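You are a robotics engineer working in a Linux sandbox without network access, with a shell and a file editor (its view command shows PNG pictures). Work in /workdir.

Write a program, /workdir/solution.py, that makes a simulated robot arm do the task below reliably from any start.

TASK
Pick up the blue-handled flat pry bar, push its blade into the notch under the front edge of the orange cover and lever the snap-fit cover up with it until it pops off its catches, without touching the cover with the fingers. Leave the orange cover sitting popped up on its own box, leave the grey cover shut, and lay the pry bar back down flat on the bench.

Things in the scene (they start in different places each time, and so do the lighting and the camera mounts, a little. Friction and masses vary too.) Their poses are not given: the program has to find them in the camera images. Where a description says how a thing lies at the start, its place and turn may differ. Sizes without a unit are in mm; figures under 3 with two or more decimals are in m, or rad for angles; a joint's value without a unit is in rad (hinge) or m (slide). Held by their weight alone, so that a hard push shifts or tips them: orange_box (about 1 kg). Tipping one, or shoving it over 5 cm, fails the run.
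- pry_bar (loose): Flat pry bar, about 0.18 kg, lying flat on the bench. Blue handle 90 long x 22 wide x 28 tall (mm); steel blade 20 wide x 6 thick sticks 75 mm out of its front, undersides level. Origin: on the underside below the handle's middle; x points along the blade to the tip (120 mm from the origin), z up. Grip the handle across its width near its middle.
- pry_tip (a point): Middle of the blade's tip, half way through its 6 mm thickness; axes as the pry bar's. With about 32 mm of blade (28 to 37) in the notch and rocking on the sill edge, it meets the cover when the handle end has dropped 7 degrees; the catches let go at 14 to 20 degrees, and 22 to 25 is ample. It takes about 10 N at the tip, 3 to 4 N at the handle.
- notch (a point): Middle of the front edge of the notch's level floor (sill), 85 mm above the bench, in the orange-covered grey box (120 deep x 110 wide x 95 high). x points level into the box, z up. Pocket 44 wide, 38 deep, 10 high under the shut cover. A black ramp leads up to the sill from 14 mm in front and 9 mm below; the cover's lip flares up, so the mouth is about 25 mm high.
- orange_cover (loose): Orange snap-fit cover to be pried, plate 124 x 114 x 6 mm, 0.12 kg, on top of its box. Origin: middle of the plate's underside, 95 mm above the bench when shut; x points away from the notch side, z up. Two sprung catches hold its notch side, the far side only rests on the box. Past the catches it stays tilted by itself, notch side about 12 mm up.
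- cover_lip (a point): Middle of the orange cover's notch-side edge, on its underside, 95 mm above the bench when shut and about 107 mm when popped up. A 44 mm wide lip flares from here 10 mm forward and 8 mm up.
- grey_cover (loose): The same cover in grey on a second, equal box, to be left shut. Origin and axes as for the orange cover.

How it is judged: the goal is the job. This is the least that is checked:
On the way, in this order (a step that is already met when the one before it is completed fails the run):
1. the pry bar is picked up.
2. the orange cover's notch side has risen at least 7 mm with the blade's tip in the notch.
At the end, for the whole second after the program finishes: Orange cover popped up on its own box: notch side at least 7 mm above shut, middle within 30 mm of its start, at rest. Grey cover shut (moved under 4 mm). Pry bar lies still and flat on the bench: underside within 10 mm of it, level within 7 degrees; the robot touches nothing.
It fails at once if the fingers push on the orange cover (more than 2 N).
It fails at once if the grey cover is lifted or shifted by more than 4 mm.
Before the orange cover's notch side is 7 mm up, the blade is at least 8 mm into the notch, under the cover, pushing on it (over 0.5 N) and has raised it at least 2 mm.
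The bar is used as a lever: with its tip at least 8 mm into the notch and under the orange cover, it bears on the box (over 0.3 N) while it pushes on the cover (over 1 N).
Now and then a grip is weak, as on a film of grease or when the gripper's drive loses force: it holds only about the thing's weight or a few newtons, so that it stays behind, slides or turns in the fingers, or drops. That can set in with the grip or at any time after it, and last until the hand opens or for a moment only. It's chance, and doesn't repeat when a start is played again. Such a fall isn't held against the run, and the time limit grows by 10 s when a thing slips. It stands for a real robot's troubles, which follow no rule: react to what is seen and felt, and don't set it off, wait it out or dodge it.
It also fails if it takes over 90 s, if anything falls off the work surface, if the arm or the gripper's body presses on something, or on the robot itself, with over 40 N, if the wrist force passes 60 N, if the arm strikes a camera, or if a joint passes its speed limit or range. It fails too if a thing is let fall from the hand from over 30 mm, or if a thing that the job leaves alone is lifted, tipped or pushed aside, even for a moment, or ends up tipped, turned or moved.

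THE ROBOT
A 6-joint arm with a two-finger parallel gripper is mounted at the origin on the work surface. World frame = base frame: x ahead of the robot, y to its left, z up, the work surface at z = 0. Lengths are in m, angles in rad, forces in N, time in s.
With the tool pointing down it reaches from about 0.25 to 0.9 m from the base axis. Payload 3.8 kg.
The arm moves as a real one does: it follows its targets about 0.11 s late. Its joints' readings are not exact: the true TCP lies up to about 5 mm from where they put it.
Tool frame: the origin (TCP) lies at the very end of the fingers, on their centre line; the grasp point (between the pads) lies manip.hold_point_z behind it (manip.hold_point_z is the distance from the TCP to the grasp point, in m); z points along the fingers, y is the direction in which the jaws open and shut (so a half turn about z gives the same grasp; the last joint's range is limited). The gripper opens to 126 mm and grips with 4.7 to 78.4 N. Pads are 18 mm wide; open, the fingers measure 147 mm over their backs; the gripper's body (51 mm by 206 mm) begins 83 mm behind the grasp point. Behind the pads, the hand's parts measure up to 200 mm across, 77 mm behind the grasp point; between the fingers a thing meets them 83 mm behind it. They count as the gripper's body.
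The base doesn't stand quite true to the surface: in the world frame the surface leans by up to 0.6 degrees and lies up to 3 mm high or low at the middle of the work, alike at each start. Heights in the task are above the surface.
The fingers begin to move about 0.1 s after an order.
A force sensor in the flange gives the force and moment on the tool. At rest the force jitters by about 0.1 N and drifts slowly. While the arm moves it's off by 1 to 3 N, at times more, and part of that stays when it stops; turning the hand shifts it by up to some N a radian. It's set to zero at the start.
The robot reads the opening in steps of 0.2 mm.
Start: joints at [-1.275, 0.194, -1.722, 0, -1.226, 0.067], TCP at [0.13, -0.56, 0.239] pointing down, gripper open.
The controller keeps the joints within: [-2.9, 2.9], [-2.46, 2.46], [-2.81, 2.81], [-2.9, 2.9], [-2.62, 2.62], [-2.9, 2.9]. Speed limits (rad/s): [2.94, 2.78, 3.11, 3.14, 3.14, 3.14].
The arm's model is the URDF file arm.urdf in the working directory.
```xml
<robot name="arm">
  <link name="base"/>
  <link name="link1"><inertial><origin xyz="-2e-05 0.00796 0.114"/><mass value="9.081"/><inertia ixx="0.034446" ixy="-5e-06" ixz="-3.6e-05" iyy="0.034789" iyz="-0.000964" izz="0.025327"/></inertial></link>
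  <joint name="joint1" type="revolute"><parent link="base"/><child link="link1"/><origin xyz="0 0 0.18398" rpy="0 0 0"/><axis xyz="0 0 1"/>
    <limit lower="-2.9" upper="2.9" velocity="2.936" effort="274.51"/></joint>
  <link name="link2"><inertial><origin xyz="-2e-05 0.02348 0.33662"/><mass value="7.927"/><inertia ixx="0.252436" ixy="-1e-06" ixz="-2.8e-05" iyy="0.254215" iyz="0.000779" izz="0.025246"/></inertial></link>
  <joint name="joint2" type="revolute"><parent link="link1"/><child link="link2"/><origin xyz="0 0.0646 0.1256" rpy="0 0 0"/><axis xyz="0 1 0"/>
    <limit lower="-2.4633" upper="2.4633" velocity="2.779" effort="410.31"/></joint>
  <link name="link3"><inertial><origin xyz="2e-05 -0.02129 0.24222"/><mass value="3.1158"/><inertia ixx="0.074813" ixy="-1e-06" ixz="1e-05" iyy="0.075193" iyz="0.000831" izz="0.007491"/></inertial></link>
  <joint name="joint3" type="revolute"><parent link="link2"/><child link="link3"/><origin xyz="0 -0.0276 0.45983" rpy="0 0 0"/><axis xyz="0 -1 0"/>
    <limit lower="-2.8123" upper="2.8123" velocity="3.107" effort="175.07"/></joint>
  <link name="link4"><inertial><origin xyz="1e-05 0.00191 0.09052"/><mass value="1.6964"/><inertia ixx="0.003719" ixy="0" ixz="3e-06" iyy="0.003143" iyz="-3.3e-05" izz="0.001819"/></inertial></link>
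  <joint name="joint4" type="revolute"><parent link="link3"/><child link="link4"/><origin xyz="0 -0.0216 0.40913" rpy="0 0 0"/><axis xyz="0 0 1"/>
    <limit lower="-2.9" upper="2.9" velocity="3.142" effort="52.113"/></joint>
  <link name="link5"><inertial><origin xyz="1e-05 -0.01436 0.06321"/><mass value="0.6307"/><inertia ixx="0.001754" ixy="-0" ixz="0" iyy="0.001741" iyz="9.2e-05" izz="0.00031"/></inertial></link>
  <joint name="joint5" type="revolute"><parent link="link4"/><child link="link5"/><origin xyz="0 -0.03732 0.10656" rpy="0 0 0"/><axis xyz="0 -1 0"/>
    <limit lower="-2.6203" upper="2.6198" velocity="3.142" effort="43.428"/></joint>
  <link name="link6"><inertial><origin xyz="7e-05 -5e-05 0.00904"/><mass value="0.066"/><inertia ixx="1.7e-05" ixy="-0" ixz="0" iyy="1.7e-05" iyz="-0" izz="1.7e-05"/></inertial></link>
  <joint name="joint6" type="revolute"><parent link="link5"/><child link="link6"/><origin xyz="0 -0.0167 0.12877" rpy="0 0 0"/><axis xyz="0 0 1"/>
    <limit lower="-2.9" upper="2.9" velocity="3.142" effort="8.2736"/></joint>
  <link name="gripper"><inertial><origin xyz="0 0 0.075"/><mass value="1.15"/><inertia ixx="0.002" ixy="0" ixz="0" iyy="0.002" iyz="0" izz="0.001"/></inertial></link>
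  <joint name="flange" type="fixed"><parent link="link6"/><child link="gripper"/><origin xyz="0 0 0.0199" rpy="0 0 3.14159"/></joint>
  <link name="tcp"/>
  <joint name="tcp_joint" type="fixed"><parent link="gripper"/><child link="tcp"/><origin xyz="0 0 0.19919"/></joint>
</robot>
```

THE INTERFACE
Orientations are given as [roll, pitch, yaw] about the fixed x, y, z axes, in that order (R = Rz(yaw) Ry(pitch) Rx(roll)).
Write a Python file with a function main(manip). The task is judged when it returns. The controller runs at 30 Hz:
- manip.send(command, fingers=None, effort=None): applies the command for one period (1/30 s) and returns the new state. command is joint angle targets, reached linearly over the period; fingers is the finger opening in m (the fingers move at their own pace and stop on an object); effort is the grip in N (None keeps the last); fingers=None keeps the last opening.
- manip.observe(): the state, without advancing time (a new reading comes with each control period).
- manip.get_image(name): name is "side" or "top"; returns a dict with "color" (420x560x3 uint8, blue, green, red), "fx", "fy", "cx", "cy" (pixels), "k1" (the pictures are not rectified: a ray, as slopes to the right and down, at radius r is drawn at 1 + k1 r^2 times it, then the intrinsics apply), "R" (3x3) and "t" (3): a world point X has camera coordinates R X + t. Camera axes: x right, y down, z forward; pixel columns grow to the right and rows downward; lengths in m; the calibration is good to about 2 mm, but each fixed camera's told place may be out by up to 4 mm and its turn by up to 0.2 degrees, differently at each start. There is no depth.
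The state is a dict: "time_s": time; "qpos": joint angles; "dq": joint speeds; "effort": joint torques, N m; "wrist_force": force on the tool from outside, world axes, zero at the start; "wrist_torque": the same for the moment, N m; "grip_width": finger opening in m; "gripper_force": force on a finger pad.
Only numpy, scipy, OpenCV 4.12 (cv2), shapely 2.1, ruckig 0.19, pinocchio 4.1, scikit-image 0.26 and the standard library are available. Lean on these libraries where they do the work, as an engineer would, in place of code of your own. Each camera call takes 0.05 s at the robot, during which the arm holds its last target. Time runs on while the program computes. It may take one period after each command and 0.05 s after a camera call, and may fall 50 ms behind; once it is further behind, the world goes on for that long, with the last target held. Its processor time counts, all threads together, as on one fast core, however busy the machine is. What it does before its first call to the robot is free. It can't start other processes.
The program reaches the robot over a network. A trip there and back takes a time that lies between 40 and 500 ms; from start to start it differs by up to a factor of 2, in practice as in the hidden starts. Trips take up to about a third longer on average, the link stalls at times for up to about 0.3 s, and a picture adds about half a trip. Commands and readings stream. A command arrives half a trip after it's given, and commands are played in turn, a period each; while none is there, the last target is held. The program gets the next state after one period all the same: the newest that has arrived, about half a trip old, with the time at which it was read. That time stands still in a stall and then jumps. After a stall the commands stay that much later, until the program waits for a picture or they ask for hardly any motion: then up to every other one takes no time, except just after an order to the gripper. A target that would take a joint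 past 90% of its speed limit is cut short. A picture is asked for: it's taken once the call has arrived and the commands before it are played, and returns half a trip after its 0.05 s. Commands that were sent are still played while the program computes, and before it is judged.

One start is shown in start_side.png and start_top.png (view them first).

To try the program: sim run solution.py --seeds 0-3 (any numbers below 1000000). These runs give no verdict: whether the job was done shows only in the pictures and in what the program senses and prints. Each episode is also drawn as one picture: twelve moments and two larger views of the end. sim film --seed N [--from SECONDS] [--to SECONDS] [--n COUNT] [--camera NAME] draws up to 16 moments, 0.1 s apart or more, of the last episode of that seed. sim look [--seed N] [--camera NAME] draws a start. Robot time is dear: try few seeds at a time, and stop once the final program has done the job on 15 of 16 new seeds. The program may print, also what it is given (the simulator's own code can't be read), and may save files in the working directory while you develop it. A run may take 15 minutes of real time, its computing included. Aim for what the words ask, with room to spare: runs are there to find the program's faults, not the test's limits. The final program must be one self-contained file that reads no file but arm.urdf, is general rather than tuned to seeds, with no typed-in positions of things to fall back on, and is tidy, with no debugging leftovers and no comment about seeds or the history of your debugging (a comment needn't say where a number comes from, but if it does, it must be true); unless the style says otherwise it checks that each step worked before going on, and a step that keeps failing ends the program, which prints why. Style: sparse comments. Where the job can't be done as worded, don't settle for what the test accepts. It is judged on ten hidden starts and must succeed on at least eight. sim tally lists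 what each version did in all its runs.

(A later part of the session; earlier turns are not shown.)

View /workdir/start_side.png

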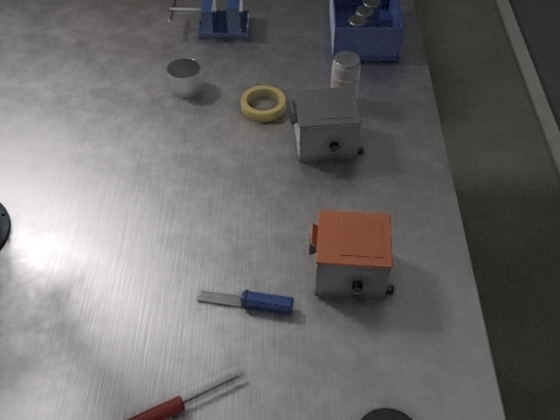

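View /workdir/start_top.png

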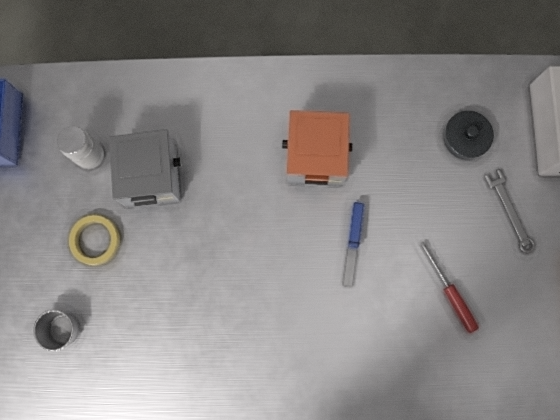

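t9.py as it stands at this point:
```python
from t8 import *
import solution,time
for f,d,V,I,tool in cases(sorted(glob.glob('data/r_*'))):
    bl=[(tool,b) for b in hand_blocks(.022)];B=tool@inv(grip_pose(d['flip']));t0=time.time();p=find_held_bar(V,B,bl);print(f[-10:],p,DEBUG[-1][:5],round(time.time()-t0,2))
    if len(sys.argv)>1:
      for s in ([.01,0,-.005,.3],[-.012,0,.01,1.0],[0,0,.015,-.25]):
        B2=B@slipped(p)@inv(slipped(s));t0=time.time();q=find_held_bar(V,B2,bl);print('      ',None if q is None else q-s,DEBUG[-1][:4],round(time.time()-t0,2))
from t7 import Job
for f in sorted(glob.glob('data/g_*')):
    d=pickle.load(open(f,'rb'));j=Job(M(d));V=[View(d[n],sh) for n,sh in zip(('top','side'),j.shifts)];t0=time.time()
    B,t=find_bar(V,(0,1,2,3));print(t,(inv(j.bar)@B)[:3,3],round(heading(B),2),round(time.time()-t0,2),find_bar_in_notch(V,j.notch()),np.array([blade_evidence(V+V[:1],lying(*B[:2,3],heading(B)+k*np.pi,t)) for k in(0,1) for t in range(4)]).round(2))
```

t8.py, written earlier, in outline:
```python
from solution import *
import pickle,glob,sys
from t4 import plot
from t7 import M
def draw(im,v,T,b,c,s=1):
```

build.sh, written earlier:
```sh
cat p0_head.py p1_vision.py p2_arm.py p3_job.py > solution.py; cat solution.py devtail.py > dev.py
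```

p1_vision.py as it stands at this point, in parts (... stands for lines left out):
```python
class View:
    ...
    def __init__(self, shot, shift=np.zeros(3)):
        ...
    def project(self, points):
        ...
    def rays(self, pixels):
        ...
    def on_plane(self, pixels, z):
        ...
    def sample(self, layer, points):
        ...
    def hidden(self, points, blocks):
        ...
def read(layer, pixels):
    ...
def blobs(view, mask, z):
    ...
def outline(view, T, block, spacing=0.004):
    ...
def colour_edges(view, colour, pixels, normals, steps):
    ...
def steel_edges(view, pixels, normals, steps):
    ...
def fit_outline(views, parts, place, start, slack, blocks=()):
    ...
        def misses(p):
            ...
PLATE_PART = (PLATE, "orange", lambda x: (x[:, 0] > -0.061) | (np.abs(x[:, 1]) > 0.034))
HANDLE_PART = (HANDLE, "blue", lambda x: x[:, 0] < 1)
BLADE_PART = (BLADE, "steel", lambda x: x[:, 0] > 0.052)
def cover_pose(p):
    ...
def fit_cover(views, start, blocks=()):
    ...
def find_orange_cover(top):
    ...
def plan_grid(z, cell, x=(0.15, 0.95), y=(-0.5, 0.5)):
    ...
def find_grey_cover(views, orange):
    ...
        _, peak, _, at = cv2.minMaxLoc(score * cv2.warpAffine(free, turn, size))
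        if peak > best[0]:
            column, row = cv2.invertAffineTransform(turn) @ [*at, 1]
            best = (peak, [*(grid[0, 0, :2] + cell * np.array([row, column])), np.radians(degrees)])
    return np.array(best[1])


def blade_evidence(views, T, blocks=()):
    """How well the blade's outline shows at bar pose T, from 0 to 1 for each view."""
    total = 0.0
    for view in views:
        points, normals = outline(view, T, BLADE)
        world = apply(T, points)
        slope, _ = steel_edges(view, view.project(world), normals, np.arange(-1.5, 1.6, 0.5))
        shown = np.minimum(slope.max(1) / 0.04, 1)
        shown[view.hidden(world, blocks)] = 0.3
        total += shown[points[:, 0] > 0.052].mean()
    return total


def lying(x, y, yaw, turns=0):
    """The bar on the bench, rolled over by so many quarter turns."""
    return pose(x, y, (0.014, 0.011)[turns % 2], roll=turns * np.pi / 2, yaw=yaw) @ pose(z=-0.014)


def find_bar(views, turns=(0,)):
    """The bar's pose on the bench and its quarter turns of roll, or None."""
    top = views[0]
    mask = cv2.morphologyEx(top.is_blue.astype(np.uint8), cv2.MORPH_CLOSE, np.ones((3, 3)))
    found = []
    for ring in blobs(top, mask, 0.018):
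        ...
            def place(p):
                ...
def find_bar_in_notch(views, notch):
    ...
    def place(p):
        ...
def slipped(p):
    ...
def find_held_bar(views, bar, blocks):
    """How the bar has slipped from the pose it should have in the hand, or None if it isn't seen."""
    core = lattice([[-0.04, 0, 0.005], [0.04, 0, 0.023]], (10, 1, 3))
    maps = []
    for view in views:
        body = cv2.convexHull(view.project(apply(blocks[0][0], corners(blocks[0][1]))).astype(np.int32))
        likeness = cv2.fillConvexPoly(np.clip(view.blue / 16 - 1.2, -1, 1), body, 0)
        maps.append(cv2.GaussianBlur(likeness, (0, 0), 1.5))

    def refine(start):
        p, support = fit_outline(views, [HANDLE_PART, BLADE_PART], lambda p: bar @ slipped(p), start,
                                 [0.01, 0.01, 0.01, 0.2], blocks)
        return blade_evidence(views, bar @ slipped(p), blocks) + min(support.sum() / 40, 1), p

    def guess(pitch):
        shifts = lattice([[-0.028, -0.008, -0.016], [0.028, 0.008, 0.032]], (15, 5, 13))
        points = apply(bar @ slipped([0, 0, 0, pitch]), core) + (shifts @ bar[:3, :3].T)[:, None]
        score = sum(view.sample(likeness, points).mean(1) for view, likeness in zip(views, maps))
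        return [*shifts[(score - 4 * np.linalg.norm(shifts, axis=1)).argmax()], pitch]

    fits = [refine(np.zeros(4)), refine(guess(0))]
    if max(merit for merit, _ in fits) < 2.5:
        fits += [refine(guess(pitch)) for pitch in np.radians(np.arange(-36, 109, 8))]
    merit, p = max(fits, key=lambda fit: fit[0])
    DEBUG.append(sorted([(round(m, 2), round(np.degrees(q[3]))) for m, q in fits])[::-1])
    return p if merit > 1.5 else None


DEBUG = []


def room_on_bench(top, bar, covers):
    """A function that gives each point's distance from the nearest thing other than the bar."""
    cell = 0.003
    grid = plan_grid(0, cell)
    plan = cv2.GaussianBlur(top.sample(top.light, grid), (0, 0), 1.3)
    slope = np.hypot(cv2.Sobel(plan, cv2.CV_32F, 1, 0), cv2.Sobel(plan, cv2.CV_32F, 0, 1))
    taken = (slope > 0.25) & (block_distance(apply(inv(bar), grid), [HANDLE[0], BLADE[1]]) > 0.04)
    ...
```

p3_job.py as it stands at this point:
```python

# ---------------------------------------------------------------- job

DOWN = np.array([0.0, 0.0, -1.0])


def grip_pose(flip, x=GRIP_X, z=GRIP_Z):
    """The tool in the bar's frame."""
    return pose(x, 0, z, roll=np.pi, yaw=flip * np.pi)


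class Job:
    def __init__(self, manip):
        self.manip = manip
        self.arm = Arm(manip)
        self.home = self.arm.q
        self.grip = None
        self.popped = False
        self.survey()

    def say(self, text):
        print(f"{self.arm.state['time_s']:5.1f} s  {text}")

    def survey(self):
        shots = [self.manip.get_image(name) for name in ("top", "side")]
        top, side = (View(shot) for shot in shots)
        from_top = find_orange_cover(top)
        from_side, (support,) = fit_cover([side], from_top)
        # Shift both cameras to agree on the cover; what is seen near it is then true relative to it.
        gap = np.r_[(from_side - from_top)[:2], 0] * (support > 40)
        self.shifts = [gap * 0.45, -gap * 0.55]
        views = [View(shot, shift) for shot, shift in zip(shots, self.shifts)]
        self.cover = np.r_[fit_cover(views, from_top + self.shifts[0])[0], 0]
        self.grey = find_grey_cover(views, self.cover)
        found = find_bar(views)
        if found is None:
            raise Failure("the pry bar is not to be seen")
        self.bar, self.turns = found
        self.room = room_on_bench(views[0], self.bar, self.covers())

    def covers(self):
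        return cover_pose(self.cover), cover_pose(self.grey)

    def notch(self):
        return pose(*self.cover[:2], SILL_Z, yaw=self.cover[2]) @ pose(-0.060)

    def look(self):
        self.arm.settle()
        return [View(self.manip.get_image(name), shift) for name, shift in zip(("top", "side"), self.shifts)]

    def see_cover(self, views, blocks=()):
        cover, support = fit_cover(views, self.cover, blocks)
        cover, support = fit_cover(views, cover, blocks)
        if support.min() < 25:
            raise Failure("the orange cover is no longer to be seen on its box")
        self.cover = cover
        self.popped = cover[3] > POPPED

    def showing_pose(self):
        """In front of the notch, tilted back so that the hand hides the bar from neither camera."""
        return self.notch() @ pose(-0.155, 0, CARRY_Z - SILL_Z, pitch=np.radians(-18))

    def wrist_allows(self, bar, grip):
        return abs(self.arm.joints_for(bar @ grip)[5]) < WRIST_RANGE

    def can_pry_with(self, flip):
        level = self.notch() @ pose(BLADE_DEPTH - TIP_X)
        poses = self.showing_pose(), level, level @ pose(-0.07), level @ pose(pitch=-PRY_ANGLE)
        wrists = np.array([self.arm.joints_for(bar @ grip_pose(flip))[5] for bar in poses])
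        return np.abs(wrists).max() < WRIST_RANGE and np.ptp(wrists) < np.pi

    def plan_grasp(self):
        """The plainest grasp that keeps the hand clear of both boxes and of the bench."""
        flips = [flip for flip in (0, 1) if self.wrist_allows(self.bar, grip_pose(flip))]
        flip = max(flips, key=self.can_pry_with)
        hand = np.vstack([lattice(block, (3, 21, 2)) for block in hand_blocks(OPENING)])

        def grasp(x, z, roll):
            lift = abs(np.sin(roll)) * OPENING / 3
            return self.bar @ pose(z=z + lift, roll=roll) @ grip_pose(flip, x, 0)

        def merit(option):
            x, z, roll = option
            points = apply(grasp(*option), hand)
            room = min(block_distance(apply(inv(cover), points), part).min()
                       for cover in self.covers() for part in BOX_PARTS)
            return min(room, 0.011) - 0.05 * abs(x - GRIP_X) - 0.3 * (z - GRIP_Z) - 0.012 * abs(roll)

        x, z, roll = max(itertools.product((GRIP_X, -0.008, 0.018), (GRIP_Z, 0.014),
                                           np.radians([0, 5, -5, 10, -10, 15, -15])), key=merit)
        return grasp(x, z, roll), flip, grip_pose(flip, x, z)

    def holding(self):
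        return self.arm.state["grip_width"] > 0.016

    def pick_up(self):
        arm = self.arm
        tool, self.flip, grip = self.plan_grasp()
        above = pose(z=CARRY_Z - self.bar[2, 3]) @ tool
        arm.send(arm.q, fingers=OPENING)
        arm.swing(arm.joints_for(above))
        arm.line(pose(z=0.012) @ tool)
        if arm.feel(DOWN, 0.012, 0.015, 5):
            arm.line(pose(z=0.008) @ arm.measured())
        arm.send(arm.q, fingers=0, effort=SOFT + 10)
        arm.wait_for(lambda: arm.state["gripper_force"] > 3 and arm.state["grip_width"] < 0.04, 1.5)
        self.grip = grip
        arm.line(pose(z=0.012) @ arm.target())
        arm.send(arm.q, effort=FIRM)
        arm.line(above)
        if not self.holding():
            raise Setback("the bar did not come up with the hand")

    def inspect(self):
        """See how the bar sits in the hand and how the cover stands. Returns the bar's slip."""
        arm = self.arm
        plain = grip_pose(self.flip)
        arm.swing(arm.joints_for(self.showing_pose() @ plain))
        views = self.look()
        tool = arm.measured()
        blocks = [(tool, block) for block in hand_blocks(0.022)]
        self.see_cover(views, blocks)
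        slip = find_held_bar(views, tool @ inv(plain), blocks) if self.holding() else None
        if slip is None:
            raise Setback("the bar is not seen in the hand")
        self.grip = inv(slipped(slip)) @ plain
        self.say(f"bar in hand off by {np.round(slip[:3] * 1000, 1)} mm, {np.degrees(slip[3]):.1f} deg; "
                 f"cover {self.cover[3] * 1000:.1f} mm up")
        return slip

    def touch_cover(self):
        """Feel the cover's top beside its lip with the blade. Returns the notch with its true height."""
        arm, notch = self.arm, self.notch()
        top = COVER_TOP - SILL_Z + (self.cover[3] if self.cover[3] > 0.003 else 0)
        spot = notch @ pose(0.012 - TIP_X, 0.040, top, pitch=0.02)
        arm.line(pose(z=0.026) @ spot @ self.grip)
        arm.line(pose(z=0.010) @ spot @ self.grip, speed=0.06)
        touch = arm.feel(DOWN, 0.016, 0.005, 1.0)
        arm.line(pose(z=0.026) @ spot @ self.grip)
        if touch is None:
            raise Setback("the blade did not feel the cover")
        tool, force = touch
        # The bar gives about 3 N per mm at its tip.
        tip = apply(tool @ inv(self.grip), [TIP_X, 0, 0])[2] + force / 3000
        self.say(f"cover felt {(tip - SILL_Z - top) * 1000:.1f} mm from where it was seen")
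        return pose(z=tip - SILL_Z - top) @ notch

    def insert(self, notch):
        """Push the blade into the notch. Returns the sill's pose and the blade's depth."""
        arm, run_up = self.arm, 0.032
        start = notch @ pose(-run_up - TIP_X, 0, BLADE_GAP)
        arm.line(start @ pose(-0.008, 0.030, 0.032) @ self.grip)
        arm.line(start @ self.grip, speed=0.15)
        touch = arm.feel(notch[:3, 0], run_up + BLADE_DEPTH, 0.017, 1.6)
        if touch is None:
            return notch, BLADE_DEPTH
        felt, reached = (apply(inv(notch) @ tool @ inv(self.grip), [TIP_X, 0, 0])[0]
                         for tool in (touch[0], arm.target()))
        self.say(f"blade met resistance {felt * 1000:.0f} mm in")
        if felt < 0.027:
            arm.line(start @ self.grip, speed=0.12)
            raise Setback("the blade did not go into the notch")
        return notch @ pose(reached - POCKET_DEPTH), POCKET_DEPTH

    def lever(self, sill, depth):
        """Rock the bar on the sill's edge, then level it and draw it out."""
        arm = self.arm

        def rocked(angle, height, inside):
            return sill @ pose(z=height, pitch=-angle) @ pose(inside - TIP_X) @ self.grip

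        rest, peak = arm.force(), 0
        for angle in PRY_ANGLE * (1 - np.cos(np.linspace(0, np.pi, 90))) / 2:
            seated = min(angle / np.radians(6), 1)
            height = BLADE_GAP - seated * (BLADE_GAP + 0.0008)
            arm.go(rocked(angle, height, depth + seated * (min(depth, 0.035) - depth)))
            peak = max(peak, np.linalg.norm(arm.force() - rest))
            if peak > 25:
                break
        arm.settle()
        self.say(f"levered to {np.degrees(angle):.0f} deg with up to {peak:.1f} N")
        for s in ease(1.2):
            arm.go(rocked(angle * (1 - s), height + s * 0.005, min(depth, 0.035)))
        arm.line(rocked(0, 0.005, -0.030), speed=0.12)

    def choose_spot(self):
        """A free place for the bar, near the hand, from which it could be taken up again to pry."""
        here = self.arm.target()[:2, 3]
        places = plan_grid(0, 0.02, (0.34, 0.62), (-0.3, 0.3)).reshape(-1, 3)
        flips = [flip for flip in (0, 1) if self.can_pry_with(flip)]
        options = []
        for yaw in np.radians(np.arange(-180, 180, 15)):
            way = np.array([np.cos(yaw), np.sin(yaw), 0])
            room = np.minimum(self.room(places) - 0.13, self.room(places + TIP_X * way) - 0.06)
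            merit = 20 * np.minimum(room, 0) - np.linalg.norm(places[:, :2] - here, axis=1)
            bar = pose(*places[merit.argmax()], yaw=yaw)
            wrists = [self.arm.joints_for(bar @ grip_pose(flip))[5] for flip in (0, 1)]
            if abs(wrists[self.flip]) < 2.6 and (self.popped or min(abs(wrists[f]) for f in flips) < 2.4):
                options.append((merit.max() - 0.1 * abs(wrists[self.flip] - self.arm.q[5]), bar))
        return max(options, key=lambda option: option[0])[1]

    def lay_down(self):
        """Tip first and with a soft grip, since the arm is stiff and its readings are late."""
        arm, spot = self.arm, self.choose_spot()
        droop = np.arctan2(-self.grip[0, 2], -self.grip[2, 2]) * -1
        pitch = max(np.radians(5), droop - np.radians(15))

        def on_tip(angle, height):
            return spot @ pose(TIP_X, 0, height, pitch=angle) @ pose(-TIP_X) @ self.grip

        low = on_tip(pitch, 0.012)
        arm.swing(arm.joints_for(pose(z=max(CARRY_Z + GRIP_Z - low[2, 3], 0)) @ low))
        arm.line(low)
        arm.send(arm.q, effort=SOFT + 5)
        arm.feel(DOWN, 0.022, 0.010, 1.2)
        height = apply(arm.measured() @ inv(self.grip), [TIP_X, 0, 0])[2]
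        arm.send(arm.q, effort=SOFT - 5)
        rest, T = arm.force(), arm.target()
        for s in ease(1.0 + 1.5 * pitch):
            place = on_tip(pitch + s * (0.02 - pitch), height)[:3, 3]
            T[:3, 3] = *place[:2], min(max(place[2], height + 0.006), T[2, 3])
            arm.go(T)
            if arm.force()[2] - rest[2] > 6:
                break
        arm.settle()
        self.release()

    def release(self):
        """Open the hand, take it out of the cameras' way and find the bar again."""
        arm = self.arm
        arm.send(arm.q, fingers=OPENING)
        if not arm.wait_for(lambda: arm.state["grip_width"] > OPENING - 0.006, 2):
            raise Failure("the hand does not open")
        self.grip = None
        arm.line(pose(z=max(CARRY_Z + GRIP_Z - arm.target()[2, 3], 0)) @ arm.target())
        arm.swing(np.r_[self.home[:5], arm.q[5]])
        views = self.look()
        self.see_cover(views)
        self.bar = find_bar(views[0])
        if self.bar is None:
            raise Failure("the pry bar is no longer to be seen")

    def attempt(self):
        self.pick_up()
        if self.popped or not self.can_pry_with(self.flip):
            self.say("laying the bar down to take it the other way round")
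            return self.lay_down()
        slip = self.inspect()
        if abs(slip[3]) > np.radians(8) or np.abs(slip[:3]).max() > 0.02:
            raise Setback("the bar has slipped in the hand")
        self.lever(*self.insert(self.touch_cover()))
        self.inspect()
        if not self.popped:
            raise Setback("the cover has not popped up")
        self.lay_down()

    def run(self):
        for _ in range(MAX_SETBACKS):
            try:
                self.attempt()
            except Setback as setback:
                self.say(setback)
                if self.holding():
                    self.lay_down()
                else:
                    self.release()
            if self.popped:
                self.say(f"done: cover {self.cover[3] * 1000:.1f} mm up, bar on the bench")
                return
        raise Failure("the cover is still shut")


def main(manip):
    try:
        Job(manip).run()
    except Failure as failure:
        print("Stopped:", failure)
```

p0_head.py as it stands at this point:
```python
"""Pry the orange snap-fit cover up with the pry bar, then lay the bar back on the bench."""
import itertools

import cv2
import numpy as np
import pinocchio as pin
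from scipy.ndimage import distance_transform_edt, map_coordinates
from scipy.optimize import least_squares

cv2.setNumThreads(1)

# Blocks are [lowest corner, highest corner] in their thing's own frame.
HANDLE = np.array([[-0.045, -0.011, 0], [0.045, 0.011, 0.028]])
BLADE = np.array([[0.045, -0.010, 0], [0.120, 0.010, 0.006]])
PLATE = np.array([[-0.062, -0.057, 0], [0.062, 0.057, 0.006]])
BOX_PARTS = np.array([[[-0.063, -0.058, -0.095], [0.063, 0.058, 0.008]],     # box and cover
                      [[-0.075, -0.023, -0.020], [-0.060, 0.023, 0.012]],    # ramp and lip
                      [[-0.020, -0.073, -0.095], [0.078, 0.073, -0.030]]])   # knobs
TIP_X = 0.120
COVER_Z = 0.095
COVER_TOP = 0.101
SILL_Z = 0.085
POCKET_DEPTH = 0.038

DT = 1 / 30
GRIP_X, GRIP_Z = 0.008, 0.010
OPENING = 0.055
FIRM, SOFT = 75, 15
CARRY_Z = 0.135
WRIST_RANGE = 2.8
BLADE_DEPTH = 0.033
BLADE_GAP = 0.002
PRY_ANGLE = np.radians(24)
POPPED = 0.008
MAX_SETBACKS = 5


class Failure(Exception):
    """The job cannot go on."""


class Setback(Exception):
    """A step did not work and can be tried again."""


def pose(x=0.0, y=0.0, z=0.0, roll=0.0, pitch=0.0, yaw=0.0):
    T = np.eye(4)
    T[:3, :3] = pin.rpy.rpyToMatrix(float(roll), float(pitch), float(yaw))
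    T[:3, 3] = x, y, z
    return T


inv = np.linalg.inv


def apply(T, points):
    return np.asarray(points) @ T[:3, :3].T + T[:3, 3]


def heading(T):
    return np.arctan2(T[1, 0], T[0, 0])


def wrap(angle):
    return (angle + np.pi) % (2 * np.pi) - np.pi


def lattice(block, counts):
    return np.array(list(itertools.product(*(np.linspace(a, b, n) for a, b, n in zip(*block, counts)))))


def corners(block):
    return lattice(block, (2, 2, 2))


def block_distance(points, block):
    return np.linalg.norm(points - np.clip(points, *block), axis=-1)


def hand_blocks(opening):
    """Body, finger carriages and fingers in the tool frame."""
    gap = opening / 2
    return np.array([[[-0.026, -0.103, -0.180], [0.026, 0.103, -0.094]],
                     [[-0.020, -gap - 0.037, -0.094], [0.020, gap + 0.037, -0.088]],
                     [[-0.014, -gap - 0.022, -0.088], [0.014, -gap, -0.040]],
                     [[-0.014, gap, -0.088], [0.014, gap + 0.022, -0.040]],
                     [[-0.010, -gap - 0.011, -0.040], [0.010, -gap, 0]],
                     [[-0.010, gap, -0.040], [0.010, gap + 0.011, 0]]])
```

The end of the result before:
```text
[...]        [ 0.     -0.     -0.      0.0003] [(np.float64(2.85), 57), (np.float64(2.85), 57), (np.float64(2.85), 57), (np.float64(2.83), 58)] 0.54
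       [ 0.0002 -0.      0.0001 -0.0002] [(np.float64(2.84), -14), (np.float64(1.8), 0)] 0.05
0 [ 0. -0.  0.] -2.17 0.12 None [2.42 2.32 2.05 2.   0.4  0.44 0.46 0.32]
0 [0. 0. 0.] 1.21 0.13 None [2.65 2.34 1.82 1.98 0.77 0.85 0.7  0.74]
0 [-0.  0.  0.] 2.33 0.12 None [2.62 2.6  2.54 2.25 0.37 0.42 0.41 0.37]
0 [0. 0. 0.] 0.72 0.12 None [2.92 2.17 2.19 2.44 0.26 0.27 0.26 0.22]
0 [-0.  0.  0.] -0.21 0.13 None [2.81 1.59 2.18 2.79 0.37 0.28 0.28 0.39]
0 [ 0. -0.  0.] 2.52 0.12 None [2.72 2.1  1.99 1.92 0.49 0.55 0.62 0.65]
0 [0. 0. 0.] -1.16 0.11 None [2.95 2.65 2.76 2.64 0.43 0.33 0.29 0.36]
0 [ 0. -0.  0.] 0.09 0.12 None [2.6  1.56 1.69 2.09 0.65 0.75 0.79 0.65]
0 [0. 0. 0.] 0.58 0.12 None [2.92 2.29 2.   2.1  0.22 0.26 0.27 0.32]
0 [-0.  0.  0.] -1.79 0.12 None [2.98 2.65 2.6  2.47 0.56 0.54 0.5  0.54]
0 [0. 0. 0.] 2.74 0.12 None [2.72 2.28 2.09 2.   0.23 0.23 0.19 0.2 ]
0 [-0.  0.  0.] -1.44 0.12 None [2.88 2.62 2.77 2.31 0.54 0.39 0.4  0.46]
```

```bash
cd /workdir; python3 - <<'E'
s=open('p1_vision.py').read()
a=s.index('def blade_evidence');b=s.index('def lying')
s=s[:a]+'''def blade_evidence(views, T, blocks=()):
    """How well the blade's straight edges show at bar pose T, from 0 to 1 for each view."""
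    total, steps = 0.0, np.arange(-1.25, 1.3, 0.5)
    for view in views:
        points, normals = outline(view, T, BLADE, 0.003)
        world = apply(T, points)
        free = points[:, 0] > 0.052
        seen = free & ~view.hidden(world, blocks)
        slope = np.diff(read(view.light, view.project(world)[:, None] + steps[:, None] * normals[:, None]))
        shown = np.full(len(points), 0.2)
        for normal in np.unique(normals[seen], axis=0):
            edge = seen & (normals == normal).all(1)
            strength = np.abs(np.median(slope[edge], axis=0)).max()
            shown[edge] = strength / (strength + 0.025)
        total += shown[free].mean()
    return total


'''+s[b:]
s=s.replace('''        return blade_evidence(views, bar @ slipped(p), blocks) + min(support.sum() / 40, 1), p
''','''        T = bar @ slipped(p)
        return blade_evidence(views, T, blocks) + blueness(apply(T, core)) + support.sum() / 100, p
''').replace('''    def refine(start):''','''    def blueness(points):
        return sum(view.sample(likeness, points).mean(-1) for view, likeness in zip(views, maps))

    def refine(start):''').replace('''        score = sum(view.sample(likeness, points).mean(1) for view, likeness in zip(views, maps))
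''','').replace("(score - 4 *","(blueness(points) - 4 *").replace('''    fits = [refine(np.zeros(4)), refine(guess(0))]
    if max(merit for merit, _ in fits) < 2.5:
        fits += [refine(guess(pitch)) for pitch in np.radians(np.arange(-36, 109, 8))]
''','''    fits = [refine(np.zeros(4))] + [refine(guess(pitch)) for pitch in np.radians(np.arange(-40, 111, 10))]
''').replace("sorted([(round(m, 2), round(np.degrees(q[3]))) for m, q in fits])[::-1]","[(round(float(m),2),round(np.degrees(q[3]))) for m,q in sorted(fits,key=lambda f:-f[0]) if m==merit or abs(q[3]-p[3])>.06]").replace("merit > 1.5 else","merit > 1.1 else")
open('p1_vision.py','w').write(s)
E
sh build.sh; python3 t9.py 1
```

```text
921674.pkl [0.0093 0.0051 0.0017 0.0012] [(3.2, 0), (2.73, -7), (2.49, 14), (2.46, 13), (2.44, 13)] 0.44
       [0.0001 0.     0.0003 0.0038] [(3.2, 17), (2.68, 11), (2.47, 30), (2.45, 31)] 0.43
       [ 0.0001  0.     -0.      0.0006] [(3.21, 57), (2.59, 51), (2.46, 70), (2.46, 70)] 0.43
       [-0.0001  0.      0.0003  0.0037] [(3.2, -14), (2.48, -3), (2.48, -1), (2.44, 0)] 0.43
921674.pkl [-0.001   0.0017  0.0033  0.0322] [(2.84, 2), (2.71, -3), (2.13, -11), (2.06, -14), (1.92, 14)] 0.43
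       [-0.0001  0.0001 -0.0004 -0.0118] [(2.82, 17), (2.64, 11), (2.05, 0), (2.04, 1)] 0.44
       [ 0.0001  0.0001  0.     -0.003 ] [(2.83, 57), (2.1, 43), (2.06, 40), (1.95, -33)] 0.43
       [ 0.0002  0.0001 -0.0008 -0.0191] [(2.84, -15), (2.75, -19), (1.99, -1), (1.89, -2)] 0.43
921674.pkl [-0.0003  0.0019  0.0034  0.0165] [(2.82, 1), (2.71, -3), (2.67, -4), (2.06, -13), (1.89, 14)] 0.45
       [0.     0.     0.     0.0004] [(2.82, 17), (2.4, 7), (2.08, 0), (2.05, 1)] 0.45
       [-0.0002 -0.     -0.0001 -0.003 ] [(2.81, 57), (2.3, 47), (2.07, 42), (2.06, 39)] 0.42
       [ 0.      0.     -0.0001 -0.0016] [(2.81, -14), (1.9, -1), (1.89, -1), (1.77, 5)] 0.42
921674.pkl [-0.0002  0.002   0.0035  0.016 ] [(2.81, 1), (2.7, -3), (2.08, -13), (1.92, 16), (1.9, 14)] 0.44
       [ 0.  0.  0. -0.] [(2.81, 17), (2.62, 12), (2.08, 0), (2.05, 2)] 0.44
       [0.0002 0.     0.0001 0.0015] [(2.81, 57), (2.42, 48), (2.04, 43), (1.98, 34)] 0.43
       [-0.0001 -0.0001  0.0001  0.0076] [(2.82, -14), (2.74, -17), (1.94, -1), (1.92, -2)] 0.45
921674.pkl [-0.0002  0.0019  0.0033  0.0147] [(2.81, 1), (2.69, -3), (2.67, -4), (2.06, -13), (1.98, 15)] 0.48
       [0.     0.     0.0001 0.0012] [(2.81, 17), (2.52, 9), (2.04, -1), (2.02, 0)] 0.45
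       [-0.0001  0.     -0.     -0.0017] [(2.81, 57), (2.32, 48), (2.05, 40), (2.04, 43)] 0.44
       [-0.0001 -0.0001  0.0001  0.0071] [(2.81, -14), (1.93, -1), (1.84, -2), (1.72, 7)] 0.48
069804.pkl [-0.0007 -0.0007 -0.0008  0.0032] [(2.83, 0), (2.24, 8), (2.2, 7), (2.02, -11), (1.93, 14)] 0.48
       [ 0.0001 -0.      0.     -0.0013] [(2.82, 17), (2.33, 22), (2.2, 24), (2.2, 26)] 0.47
       [-0.     -0.      0.     -0.0013] [(2.82, 57), (2.24, 65), (2.23, 64), (2.08, 64)] 0.45
       [-0.0003  0.0002 -0.0004  0.0099] [(2.81, -14), (2.17, -7), (2.16, -8), (2.16, -7)] 0.44
069804.pkl [-0.0008 -0.0016 -0.0022  0.0039] [(2.84, 0), (2.22, 8), (2.1, 7), (2.06, -11), (1.99, 14)] 0.47
       [-0.0001  0.      0.0001  0.0035] [(2.83, 17), (2.16, 24), (2.12, 27), (2.12, 25)] 0.47
       [-0.0001  0.      0.0001  0.0035] [(2.83, 57), (2.17, 66), (2.14, 64), (2.11, 65)] 0.46
       [-0.0001  0.      0.      0.0035] [(2.83, -14), (2.15, -7), (2.12, -3), (2.06, -7)] 0.46
054782.pkl [-0.001   0.0004 -0.0034 -0.0154] [(3.21, -1), (3.21, -1), (2.69, -9), (2.56, -10), (2.51, 16)] 0.47
       [ 0.      0.     -0.      0.0004] [(3.21, 17), (2.65, 10), (2.61, 9), (2.6, 8)] 0.45
       [-0.      0.     -0.      0.0005] [(3.21, 57), (2.65, 50), (2.62, 49), (2.54, 69)] 0.44
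       [ 0.      0.     -0.      0.0006] [(3.21, -14), (2.98, -19), (2.59, -23), (2.54, -1)] 0.45
054782.pkl [-0.0009 -0.0006 -0.0046 -0.0304] [(3.26, -2), (2.64, -9), (2.54, 16), (2.48, 20), (2.45, -10)] 0.46
       [-0.0003  0.0004 -0.0004  0.0136] [(3.25, 18), (2.69, 11), (2.56, 9), (2.54, 35)] 0.48
       [-0.0004  0.0003 -0.0001  0.0106] [(3.27, 58), (2.66, 50), (2.56, 75), (2.52, 70)] 0.44
       [-0.0001  0.0004 -0.0006  0.0146] [(3.22, -13), (2.81, -20), (2.55, -1), (2.53, 4)] 0.44
690635.pkl [-0.0026 -0.0045  0.0037  0.0419] [(2.15, 2), (1.82, 12), (1.43, -17), (1.4, -16), (1.39, -21)] 0.44
       [ 0.0001 -0.      0.      0.0008] [(2.16, 17), (1.43, -2), (1.41, 0), (1.38, -4)] 0.44
       [ 0.0002 -0.      0.      0.0022] [(2.16, 57), (1.45, 41), (1.44, 38), (1.39, 38)] 0.44
       [ 0.0002 -0.      0.0004  0.0033] [(2.16, -14), (2.09, -10), (1.56, -26), (1.4, -34)] 0.44
690635.pkl [ 0.0004 -0.0008 -0.0003 -0.0183] [(2.2, -1), (1.33, -17), (1.33, 20), (1.32, -21), (1.29, -15)] 0.42
       [ 0.0012 -0.0002  0.0014  0.0234] [(2.22, 19), (1.52, 8), (1.39, 39), (1.35, 1)] 0.43
       [ 0.0016 -0.0002  0.0001  0.018 ] [(2.2, 58), (1.43, 47), (1.36, 41), (1.32, 80)] 0.44
       [ 0.0002  0.0001 -0.0008 -0.0162] [(2.2, -15), (1.99, -7), (1.4, -26), (1.08, 10)] 0.44
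690635.pkl [-0.0002 -0.0012 -0.0007 -0.0129] [(2.26, -1), (2.16, -4), (1.36, 18), (1.34, -15), (1.33, -19)] 0.46
       [ 0.0002 -0.      0.0001  0.0014] [(2.26, 17), (1.53, 8), (1.45, 5), (1.38, 39)] 0.43
       [ 0.0025 -0.0001  0.0002  0.0285] [(2.26, 59), (1.66, 49), (1.37, 80), (1.32, 36)] 0.43
       [ 0.0001 -0.      0.      0.0001] [(2.26, -14), (1.79, -5), (1.42, -29), (1.33, 7)] 0.42
0 [ 0. -0.  0.] -2.17 0.11 None [1.63 1.68 1.48 1.38 0.34 0.34 0.4  0.28]
0 [0. 0. 0.] 1.21 0.12 None [1.84 1.57 1.27 1.51 0.42 0.43 0.45 0.48]
0 [-0.  0.  0.] 2.33 0.11 None [1.96 2.   1.87 1.49 0.33 0.37 0.3  0.3 ]
0 [0. 0. 0.] 0.72 0.12 None [2.09 1.43 1.66 1.8  0.21 0.21 0.23 0.16]
0 [-0.  0.  0.] -0.21 0.13 None [2.01 1.13 1.52 2.06 0.23 0.27 0.24 0.31]
0 [ 0. -0.  0.] 2.52 0.11 None [1.83 1.39 1.32 1.35 0.24 0.36 0.41 0.34]
0 [0. 0. 0.] -1.16 0.12 None [1.98 1.93 1.91 1.66 0.27 0.35 0.39 0.32]
0 [ 0. -0.  0.] 0.09 0.12 None [1.76 1.23 1.25 1.48 0.29 0.25 0.29 0.34]
0 [0. 0. 0.] 0.58 0.12 None [1.91 1.52 1.31 1.43 0.2  0.27 0.25 0.33]
0 [-0.  0.  0.] -1.79 0.12 None [2.02 1.78 1.82 1.63 0.41 0.45 0.39 0.45]
0 [0. 0. 0.] 2.74 0.12 None [1.92 1.54 1.4  1.43 0.22 0.23 0.2  0.2 ]
0 [-0.  0.  0.] -1.44 0.11 None [1.98 1.85 1.83 1.54 0.36 0.25 0.28 0.31]
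```

```bash
cd /workdir; python3 - <<'E'
import re
s=open('p1_vision.py').read()
s=re.sub(r"    DEBUG.append.*\n","",s).replace("DEBUG = []\n\n\n","").replace("merit > 1.1 else","merit > 1.5 else")
open('p1_vision.py','w').write(s)
s=open('p3_job.py').read()
s=s.replace('''        self.grip = grip
        arm.line(pose(z=0.012) @ arm.target())
        arm.send(arm.q, effort=FIRM)
        arm.line(above)
        if not self.holding():
            raise Setback("the bar did not come up with the hand")
''','''        self.grip, self.grip_seen = grip, False
        in_notch = self.bar[2, 3] > 0.03
        arm.line(pose(*(-0.055 * self.bar[:3, 0] if in_notch else -0.012 * DOWN)) @ arm.target(), speed=0.12)
        if arm.state["grip_width"] > 0.0265:
            self.release(lift=False)
        arm.send(arm.q, effort=FIRM)
        self.rise()
        if not self.holding():
            raise Setback("the bar did not come up with the hand")

    def rise(self):
        tool = self.arm.target()
        if tool[2, 3] < CARRY_Z:
            self.arm.line(pose(z=CARRY_Z + GRIP_Z - tool[2, 3]) @ tool)
''').replace('''        if arm.state["grip_width"] > 0.0265:
            self.release(lift=False)
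''','')
s=s.replace('''        above = pose(z=CARRY_Z - self.bar[2, 3]) @ tool
''','').replace("arm.joints_for(above)","arm.joints_for(pose(z=CARRY_Z + GRIP_Z - tool[2, 3]) @ tool)")
s=s.replace('''        arm.line(pose(z=0.026) @ spot @ self.grip)
        if touch is None:
''','''        arm.line(pose(z=0.026) @ spot @ self.grip)
        if touch is None:
            arm.line(pose(z=0.026) @ spot @ pose(-0.045) @ self.grip)
''')
s=s.replace('''        arm.line(low)
        arm.send(arm.q, effort=SOFT + 5)
''','''        arm.send(arm.q, effort=SOFT + 5)
        arm.line(low)
''').replace("np.arctan2(-self.grip[0, 2], -self.grip[2, 2]) * -1","np.arctan2(self.grip[0, 2], -self.grip[2, 2])").replace("(0.02 - pitch)","(0.03 - pitch)")
a=s.index('    def release(');b=s.index('def main(')
s=s[:a]+'''    def release(self):
        """Open the hand, take it out of the cameras' way and find the bar again."""
        arm, dropped = self.arm, not self.holding()
        arm.send(arm.q, fingers=OPENING)
        if not arm.wait_for(lambda: arm.state["grip_width"] > OPENING - 0.006, 2):
            raise Failure("the hand does not open")
        self.rise()
        arm.swing(np.r_[self.home[:5], arm.q[5]])
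        views = self.look()
        self.see_cover(views)
        hanging = find_bar_in_notch(views, self.notch()) if dropped else None
        found = (hanging, 0) if hanging is not None else find_bar(views, range(4) if dropped else [0])
        if found is None:
            raise Failure("the pry bar is no longer to be seen")
        self.bar, self.turns = found
        if dropped:
            self.say(f"dropped bar found at {self.bar[:3, 3].round(3)}, turns {self.turns}")

    def attempt(self):
        self.pick_up()
        if not self.popped and self.can_pry_with(self.flip):
            slip = self.inspect()
            if abs(slip[3]) > np.radians(8) or np.abs(slip[:3]).max() > 0.02:
                raise Setback("the bar has slipped in the hand")
            try:
                self.lever(*self.insert(self.touch_cover()))
            except Setback as setback:
                self.say(setback)
            self.inspect()
            if not self.popped:
                raise Setback("the cover has not popped up")
        elif not self.popped:
            self.say("the wrist cannot turn the bar to the notch from this grip; laying it down turned")

    def run(self):
        for _ in range(MAX_ATTEMPTS):
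            try:
                self.attempt()
            except Setback as setback:
                self.say(setback)
            if self.holding():
                self.lay_down()
            self.release()
            if self.popped and self.bar[2, 3] < 0.005:
                self.say(f"done: cover {self.cover[3] * 1000:.1f} mm up, bar on the bench")
                return
        raise Failure(f"the job is not done after {MAX_ATTEMPTS} attempts")


'''+s[b:]
s=s.replace('''        arm.settle()
        self.release()
''','''        arm.settle()
''').replace("self.grip, self.grip_seen = grip, False","self.grip = grip")
open('p3_job.py','w').write(s)
s=open('p0_head.py').read().replace("MAX_SETBACKS = 5","MAX_ATTEMPTS = 4");open('p0_head.py','w').write(s)
E
sh build.sh; sim run dev.py --seeds 1,58,43,53,23,44,26,20
```

```text
seed 1: ran (38.24 s, 1.12 s of it while the program computed)
  peaks (forces smoothed over 0.04 s; joint_speed as a share of its limit): {'wrist_N': 9.68, 'joint_speed': 0.72}
  printed:
    data/r_1799214529090193450.pkl
     10.0 s  bar in hand off by [9.2 5.2 2. ] mm, 0.3 deg; cover -0.9 mm up
     14.4 s  cover felt 2.7 mm from where it was seen
     23.5 s  levered to 24 deg with up to 4.4 N
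     27.1 s  bar in hand off by [9.9 4.9 2.7] mm, 0.6 deg; cover 10.4 mm up
     36.2 s  done: cover 10.7 mm up, bar on the bench
seed 58: stopped at 4.80 s: the force at the wrist passed 60 N (4.8 s, 0.25 s of it while the program computed)
  peaks (forces smoothed over 0.04 s; joint_speed as a share of its limit): {'wrist_N': 60.27, 'joint_speed': 0.5}
  printed:
    data/r_1799214529090005790.pkl
seed 43: ran (38.68 s, 1.12 s of it while the program computed)
  peaks (forces smoothed over 0.04 s; joint_speed as a share of its limit): {'wrist_N': 4.13, 'joint_speed': 0.7}
  printed:
    data/r_1799214529089530180.pkl
      9.0 s  bar in hand off by [-6.  -2.6  0.5] mm, -0.9 deg; cover 0.1 mm up
     13.2 s  cover felt 4.2 mm from where it was seen
     22.7 s  levered to 24 deg with up to 2.4 N
     26.4 s  bar in hand off by [-6.9 -2.1 -1.3] mm, -0.6 deg; cover 11.2 mm up
     36.5 s  done: cover 11.1 mm up, bar on the bench
seed 53: ran (39.4 s, 1.14 s of it while the program computed)
  peaks (forces smoothed over 0.04 s; joint_speed as a share of its limit): {'wrist_N': 4.81, 'joint_speed': 0.69}
  printed:
    data/r_1799214529205931313.pkl
      9.5 s  bar in hand off by [-7.9 -0.7  2. ] mm, -0.9 deg; cover 0.1 mm up
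     13.9 s  cover felt 6.2 mm from where it was seen
     23.3 s  levered to 24 deg with up to 2.3 N
     27.1 s  bar in hand off by [-7.7 -0.6  2.6] mm, -1.0 deg; cover 11.5 mm up
     36.9 s  done: cover 11.6 mm up, bar on the bench
seed 23: ran (40.38 s, 1.1 s of it while the program computed)
  peaks (forces smoothed over 0.04 s; joint_speed as a share of its limit): {'wrist_N': 3.81, 'joint_speed': 0.71}
  printed:
    data/r_1799214534854133556.pkl
      9.8 s  bar in hand off by [-3.7 -5.5 -1.4] mm, -0.5 deg; cover 0.0 mm up
     14.3 s  cover felt 3.7 mm from where it was seen
     23.7 s  levered to 24 deg with up to 4.3 N
     27.4 s  bar in hand off by [-4.6 -6.1 -2.8] mm, -0.1 deg; cover 11.3 mm up
     38.1 s  done: cover 11.2 mm up, bar on the bench
seed 44: ran (42.68 s, 1.12 s of it while the program computed)
  peaks (forces smoothed over 0.04 s; joint_speed as a share of its limit): {'wrist_N': 5.03, 'joint_speed': 0.71}
  printed:
    data/r_1799214566171320410.pkl
     10.6 s  bar in hand off by [-7.  -4.2 -2.6] mm, 0.9 deg; cover -0.2 mm up
     16.1 s  cover felt -0.3 mm from where it was seen
     25.5 s  levered to 24 deg with up to 2.5 N
     29.1 s  bar in hand off by [-7.6 -4.8 -3.3] mm, 1.9 deg; cover 11.0 mm up
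     40.3 s  done: cover 11.2 mm up, bar on the bench
seed 26: ran (42.23 s, 1.14 s of it while the program computed)
  peaks (forces smoothed over 0.04 s; joint_speed as a share of its limit): {'wrist_N': 3.96, 'joint_speed': 0.72}
  printed:
    data/r_1799214566221132417.pkl
     10.5 s  bar in hand off by [-13.    1.   -4.1] mm, 0.3 deg; cover -1.0 mm up
     15.8 s  cover felt 0.5 mm from where it was seen
     25.1 s  levered to 24 deg with up to 4.3 N
     28.9 s  bar in hand off by [-13.6   0.6  -5.2] mm, 0.7 deg; cover 10.1 mm up
     39.9 s  done: cover 11.0 mm up, bar on the bench
seed 20: ran (38.53 s, 1.11 s of it while the program computed)
  peaks (forces smoothed over 0.04 s; joint_speed as a share of its limit): {'wrist_N': 5.31, 'joint_speed': 0.71}
  printed:
    data/r_1799214569563432268.pkl
      9.8 s  bar in hand off by [ 4.3 -3.3 -3.5] mm, 1.0 deg; cover -0.2 mm up
     14.0 s  cover felt 4.6 mm from where it was seen
     23.1 s  levered to 24 deg with up to 3.8 N
     26.9 s  bar in hand off by [ 4.8 -2.7 -3.7] mm, 1.0 deg; cover 11.1 mm up
     36.4 s  done: cover 11.1 mm up, bar on the bench
seed 1 drawn, picture: /workdir/pics/film_27_1.png
seed 20 drawn, picture: /workdir/pics/film_27_20.png
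seed 23 drawn, picture: /workdir/pics/film_27_23.png
seed 26 drawn, picture: /workdir/pics/film_27_26.png
seed 43 drawn, picture: /workdir/pics/film_27_43.png
seed 44 drawn, picture: /workdir/pics/film_27_44.png
seed 53 drawn, picture: /workdir/pics/film_27_53.png
seed 58 drawn, picture: /workdir/pics/film_27_58.png
8 run
```

```bash
cd /workdir; cat > t10.py <<'E'
from t8 import *
d=pickle.load(open(sys.argv[1],'rb'));j=Job(M({n:s for n,_,s in d['shots'][:2]}));T,fl,G=j.plan_grasp();print(j.cover,j.grey,j.bar[:3,3],heading(j.bar),'\n',inv(j.bar)@T)
for s,c in list(zip(d['h'],d['cmds']))[-45::2]: print(round(s['time_s'],2),a.fk(s['qpos'])[:3,3],a.fk(c)[2,3].round(4),s['wrist_force'].round(1),s['wrist_torque'].round(2),s['grip_width'],round(s['gripper_force']))
out=[]
for k in(0,1):
    v=View(d['shots'][k][2],d['shifts'][k]);im=cv2.resize(d['shots'][k][2]['color'],None,fx=3,fy=3,interpolation=cv2.INTER_CUBIC)
    draw(im,v,cover_pose(j.grey),PLATE,(0,255,255),3);draw(im,v,j.bar,HANDLE,(0,255,0),3)
    for b in hand_blocks(OPENING): draw(im,v,T,b,(255,255,0),3)
    out.append(cv2.getRectSubPix(im,(700,700),tuple((v.project(j.bar[:3,3])*3).tolist())))
cv2.imwrite('m.png',np.hstack(out))
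E
python3 t10.py data/r_1799214529090005790.pkl
```

View /workdir/m.png

View /workdir/pics/film_27_58.png

```text
[ 0.6057 -0.193  -0.0546  0.    ] [ 0.5701  0.187  -0.2094] [0.6109 0.0721 0.    ] 2.9878893504555872 
 [[-1.     0.     0.     0.008]
 [ 0.     1.     0.     0.   ]
 [ 0.     0.    -1.     0.01 ]
 [ 0.     0.     0.     1.   ]]
3.23 [0.6051 0.0741 0.1148] 0.0407 [ 6.7  8.  -0.6] [-0.24  0.22  0.01] 0.055008 0
3.29 [0.6041 0.0739 0.0974] 0.0299 [5.8 7.  0.3] [-0.26  0.21  0.01] 0.055008 0
3.34 [0.6036 0.0738 0.0837] 0.024 [ 6.   6.5 -1.1] [-0.26  0.22 -0.01] 0.055008 0
3.37 [0.6035 0.0738 0.0767] 0.0221 [ 7.1  6.8 -0.1] [-0.26  0.21  0.  ] 0.055008 0
3.37 [0.6035 0.0738 0.0767] 0.022 [ 7.1  6.8 -0.1] [-0.26  0.21  0.  ] 0.055008 0
3.56 [0.6005 0.0732 0.0311] 0.022 [ 7.3  8.5 -1.3] [-0.24  0.22 -0.  ] 0.055008 0
3.6 [0.5996 0.0731 0.0272] 0.022 [ 5.9  7.5 -1.9] [-0.25  0.24 -0.  ] 0.055008 0
3.7 [0.6014 0.0734 0.0262] 0.022 [5.9 7.5 0.2] [-0.25  0.23 -0.  ] 0.055008 0
3.76 [0.6033 0.0738 0.0256] 0.022 [7.  8.2 0.4] [-0.24  0.18  0.01] 0.055008 0
3.83 [0.6038 0.0739 0.0239] 0.022 [ 6.1  8.1 -0.4] [-0.26  0.2  -0.01] 0.055008 0
3.88 [0.6037 0.0738 0.0232] 0.022 [ 6.4  7.8 -0.1] [-0.25  0.18  0.01] 0.055008 0
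3.96 [0.6036 0.0738 0.0229] 0.022 [6.  7.6 0. ] [-0.25  0.21 -0.  ] 0.055008 0
4.03 [0.6036 0.0738 0.0229] 0.0215 [6.1 8.  0.6] [-0.24  0.2  -0.  ] 0.055008 0
4.08 [0.6036 0.0738 0.0229] 0.0205 [6.1 7.8 0.5] [-0.23  0.19 -0.01] 0.055008 0
4.16 [0.6036 0.0738 0.0227] 0.0195 [6.  8.1 0.4] [-0.23  0.2   0.  ] 0.055008 0
4.23 [0.6035 0.0738 0.0226] 0.0185 [6.  7.7 0.5] [-0.24  0.21 -0.  ] 0.055008 0
4.28 [0.6034 0.0738 0.0223] 0.0175 [5.7 7.8 0.7] [-0.26  0.21  0.01] 0.055008 0
4.35 [0.6038 0.0739 0.0215] 0.0165 [6.3 7.8 0.9] [-0.23  0.19  0.01] 0.055008 0
4.43 [0.6034 0.0738 0.0199] 0.0155 [6.6 8.2 0.5] [-0.25  0.21  0.  ] 0.055008 0
4.5 [0.6029 0.0737 0.0186] 0.0145 [6.2 7.6 0.7] [-0.24  0.23 -0.  ] 0.055008 0
4.56 [0.603  0.0737 0.0181] 0.0135 [ 1.5  6.8 24.2] [0.84 0.89 0.27] 0.055008 12
4.62 [0.603  0.0737 0.018 ] 0.0145 [-0.4  6.6 32.9] [1.23 1.16 0.38] 0.055008 16
4.68 [0.603  0.0737 0.0179] 0.0185 [-2.4  6.  40.5] [1.6  1.46 0.48] 0.055008 20
```

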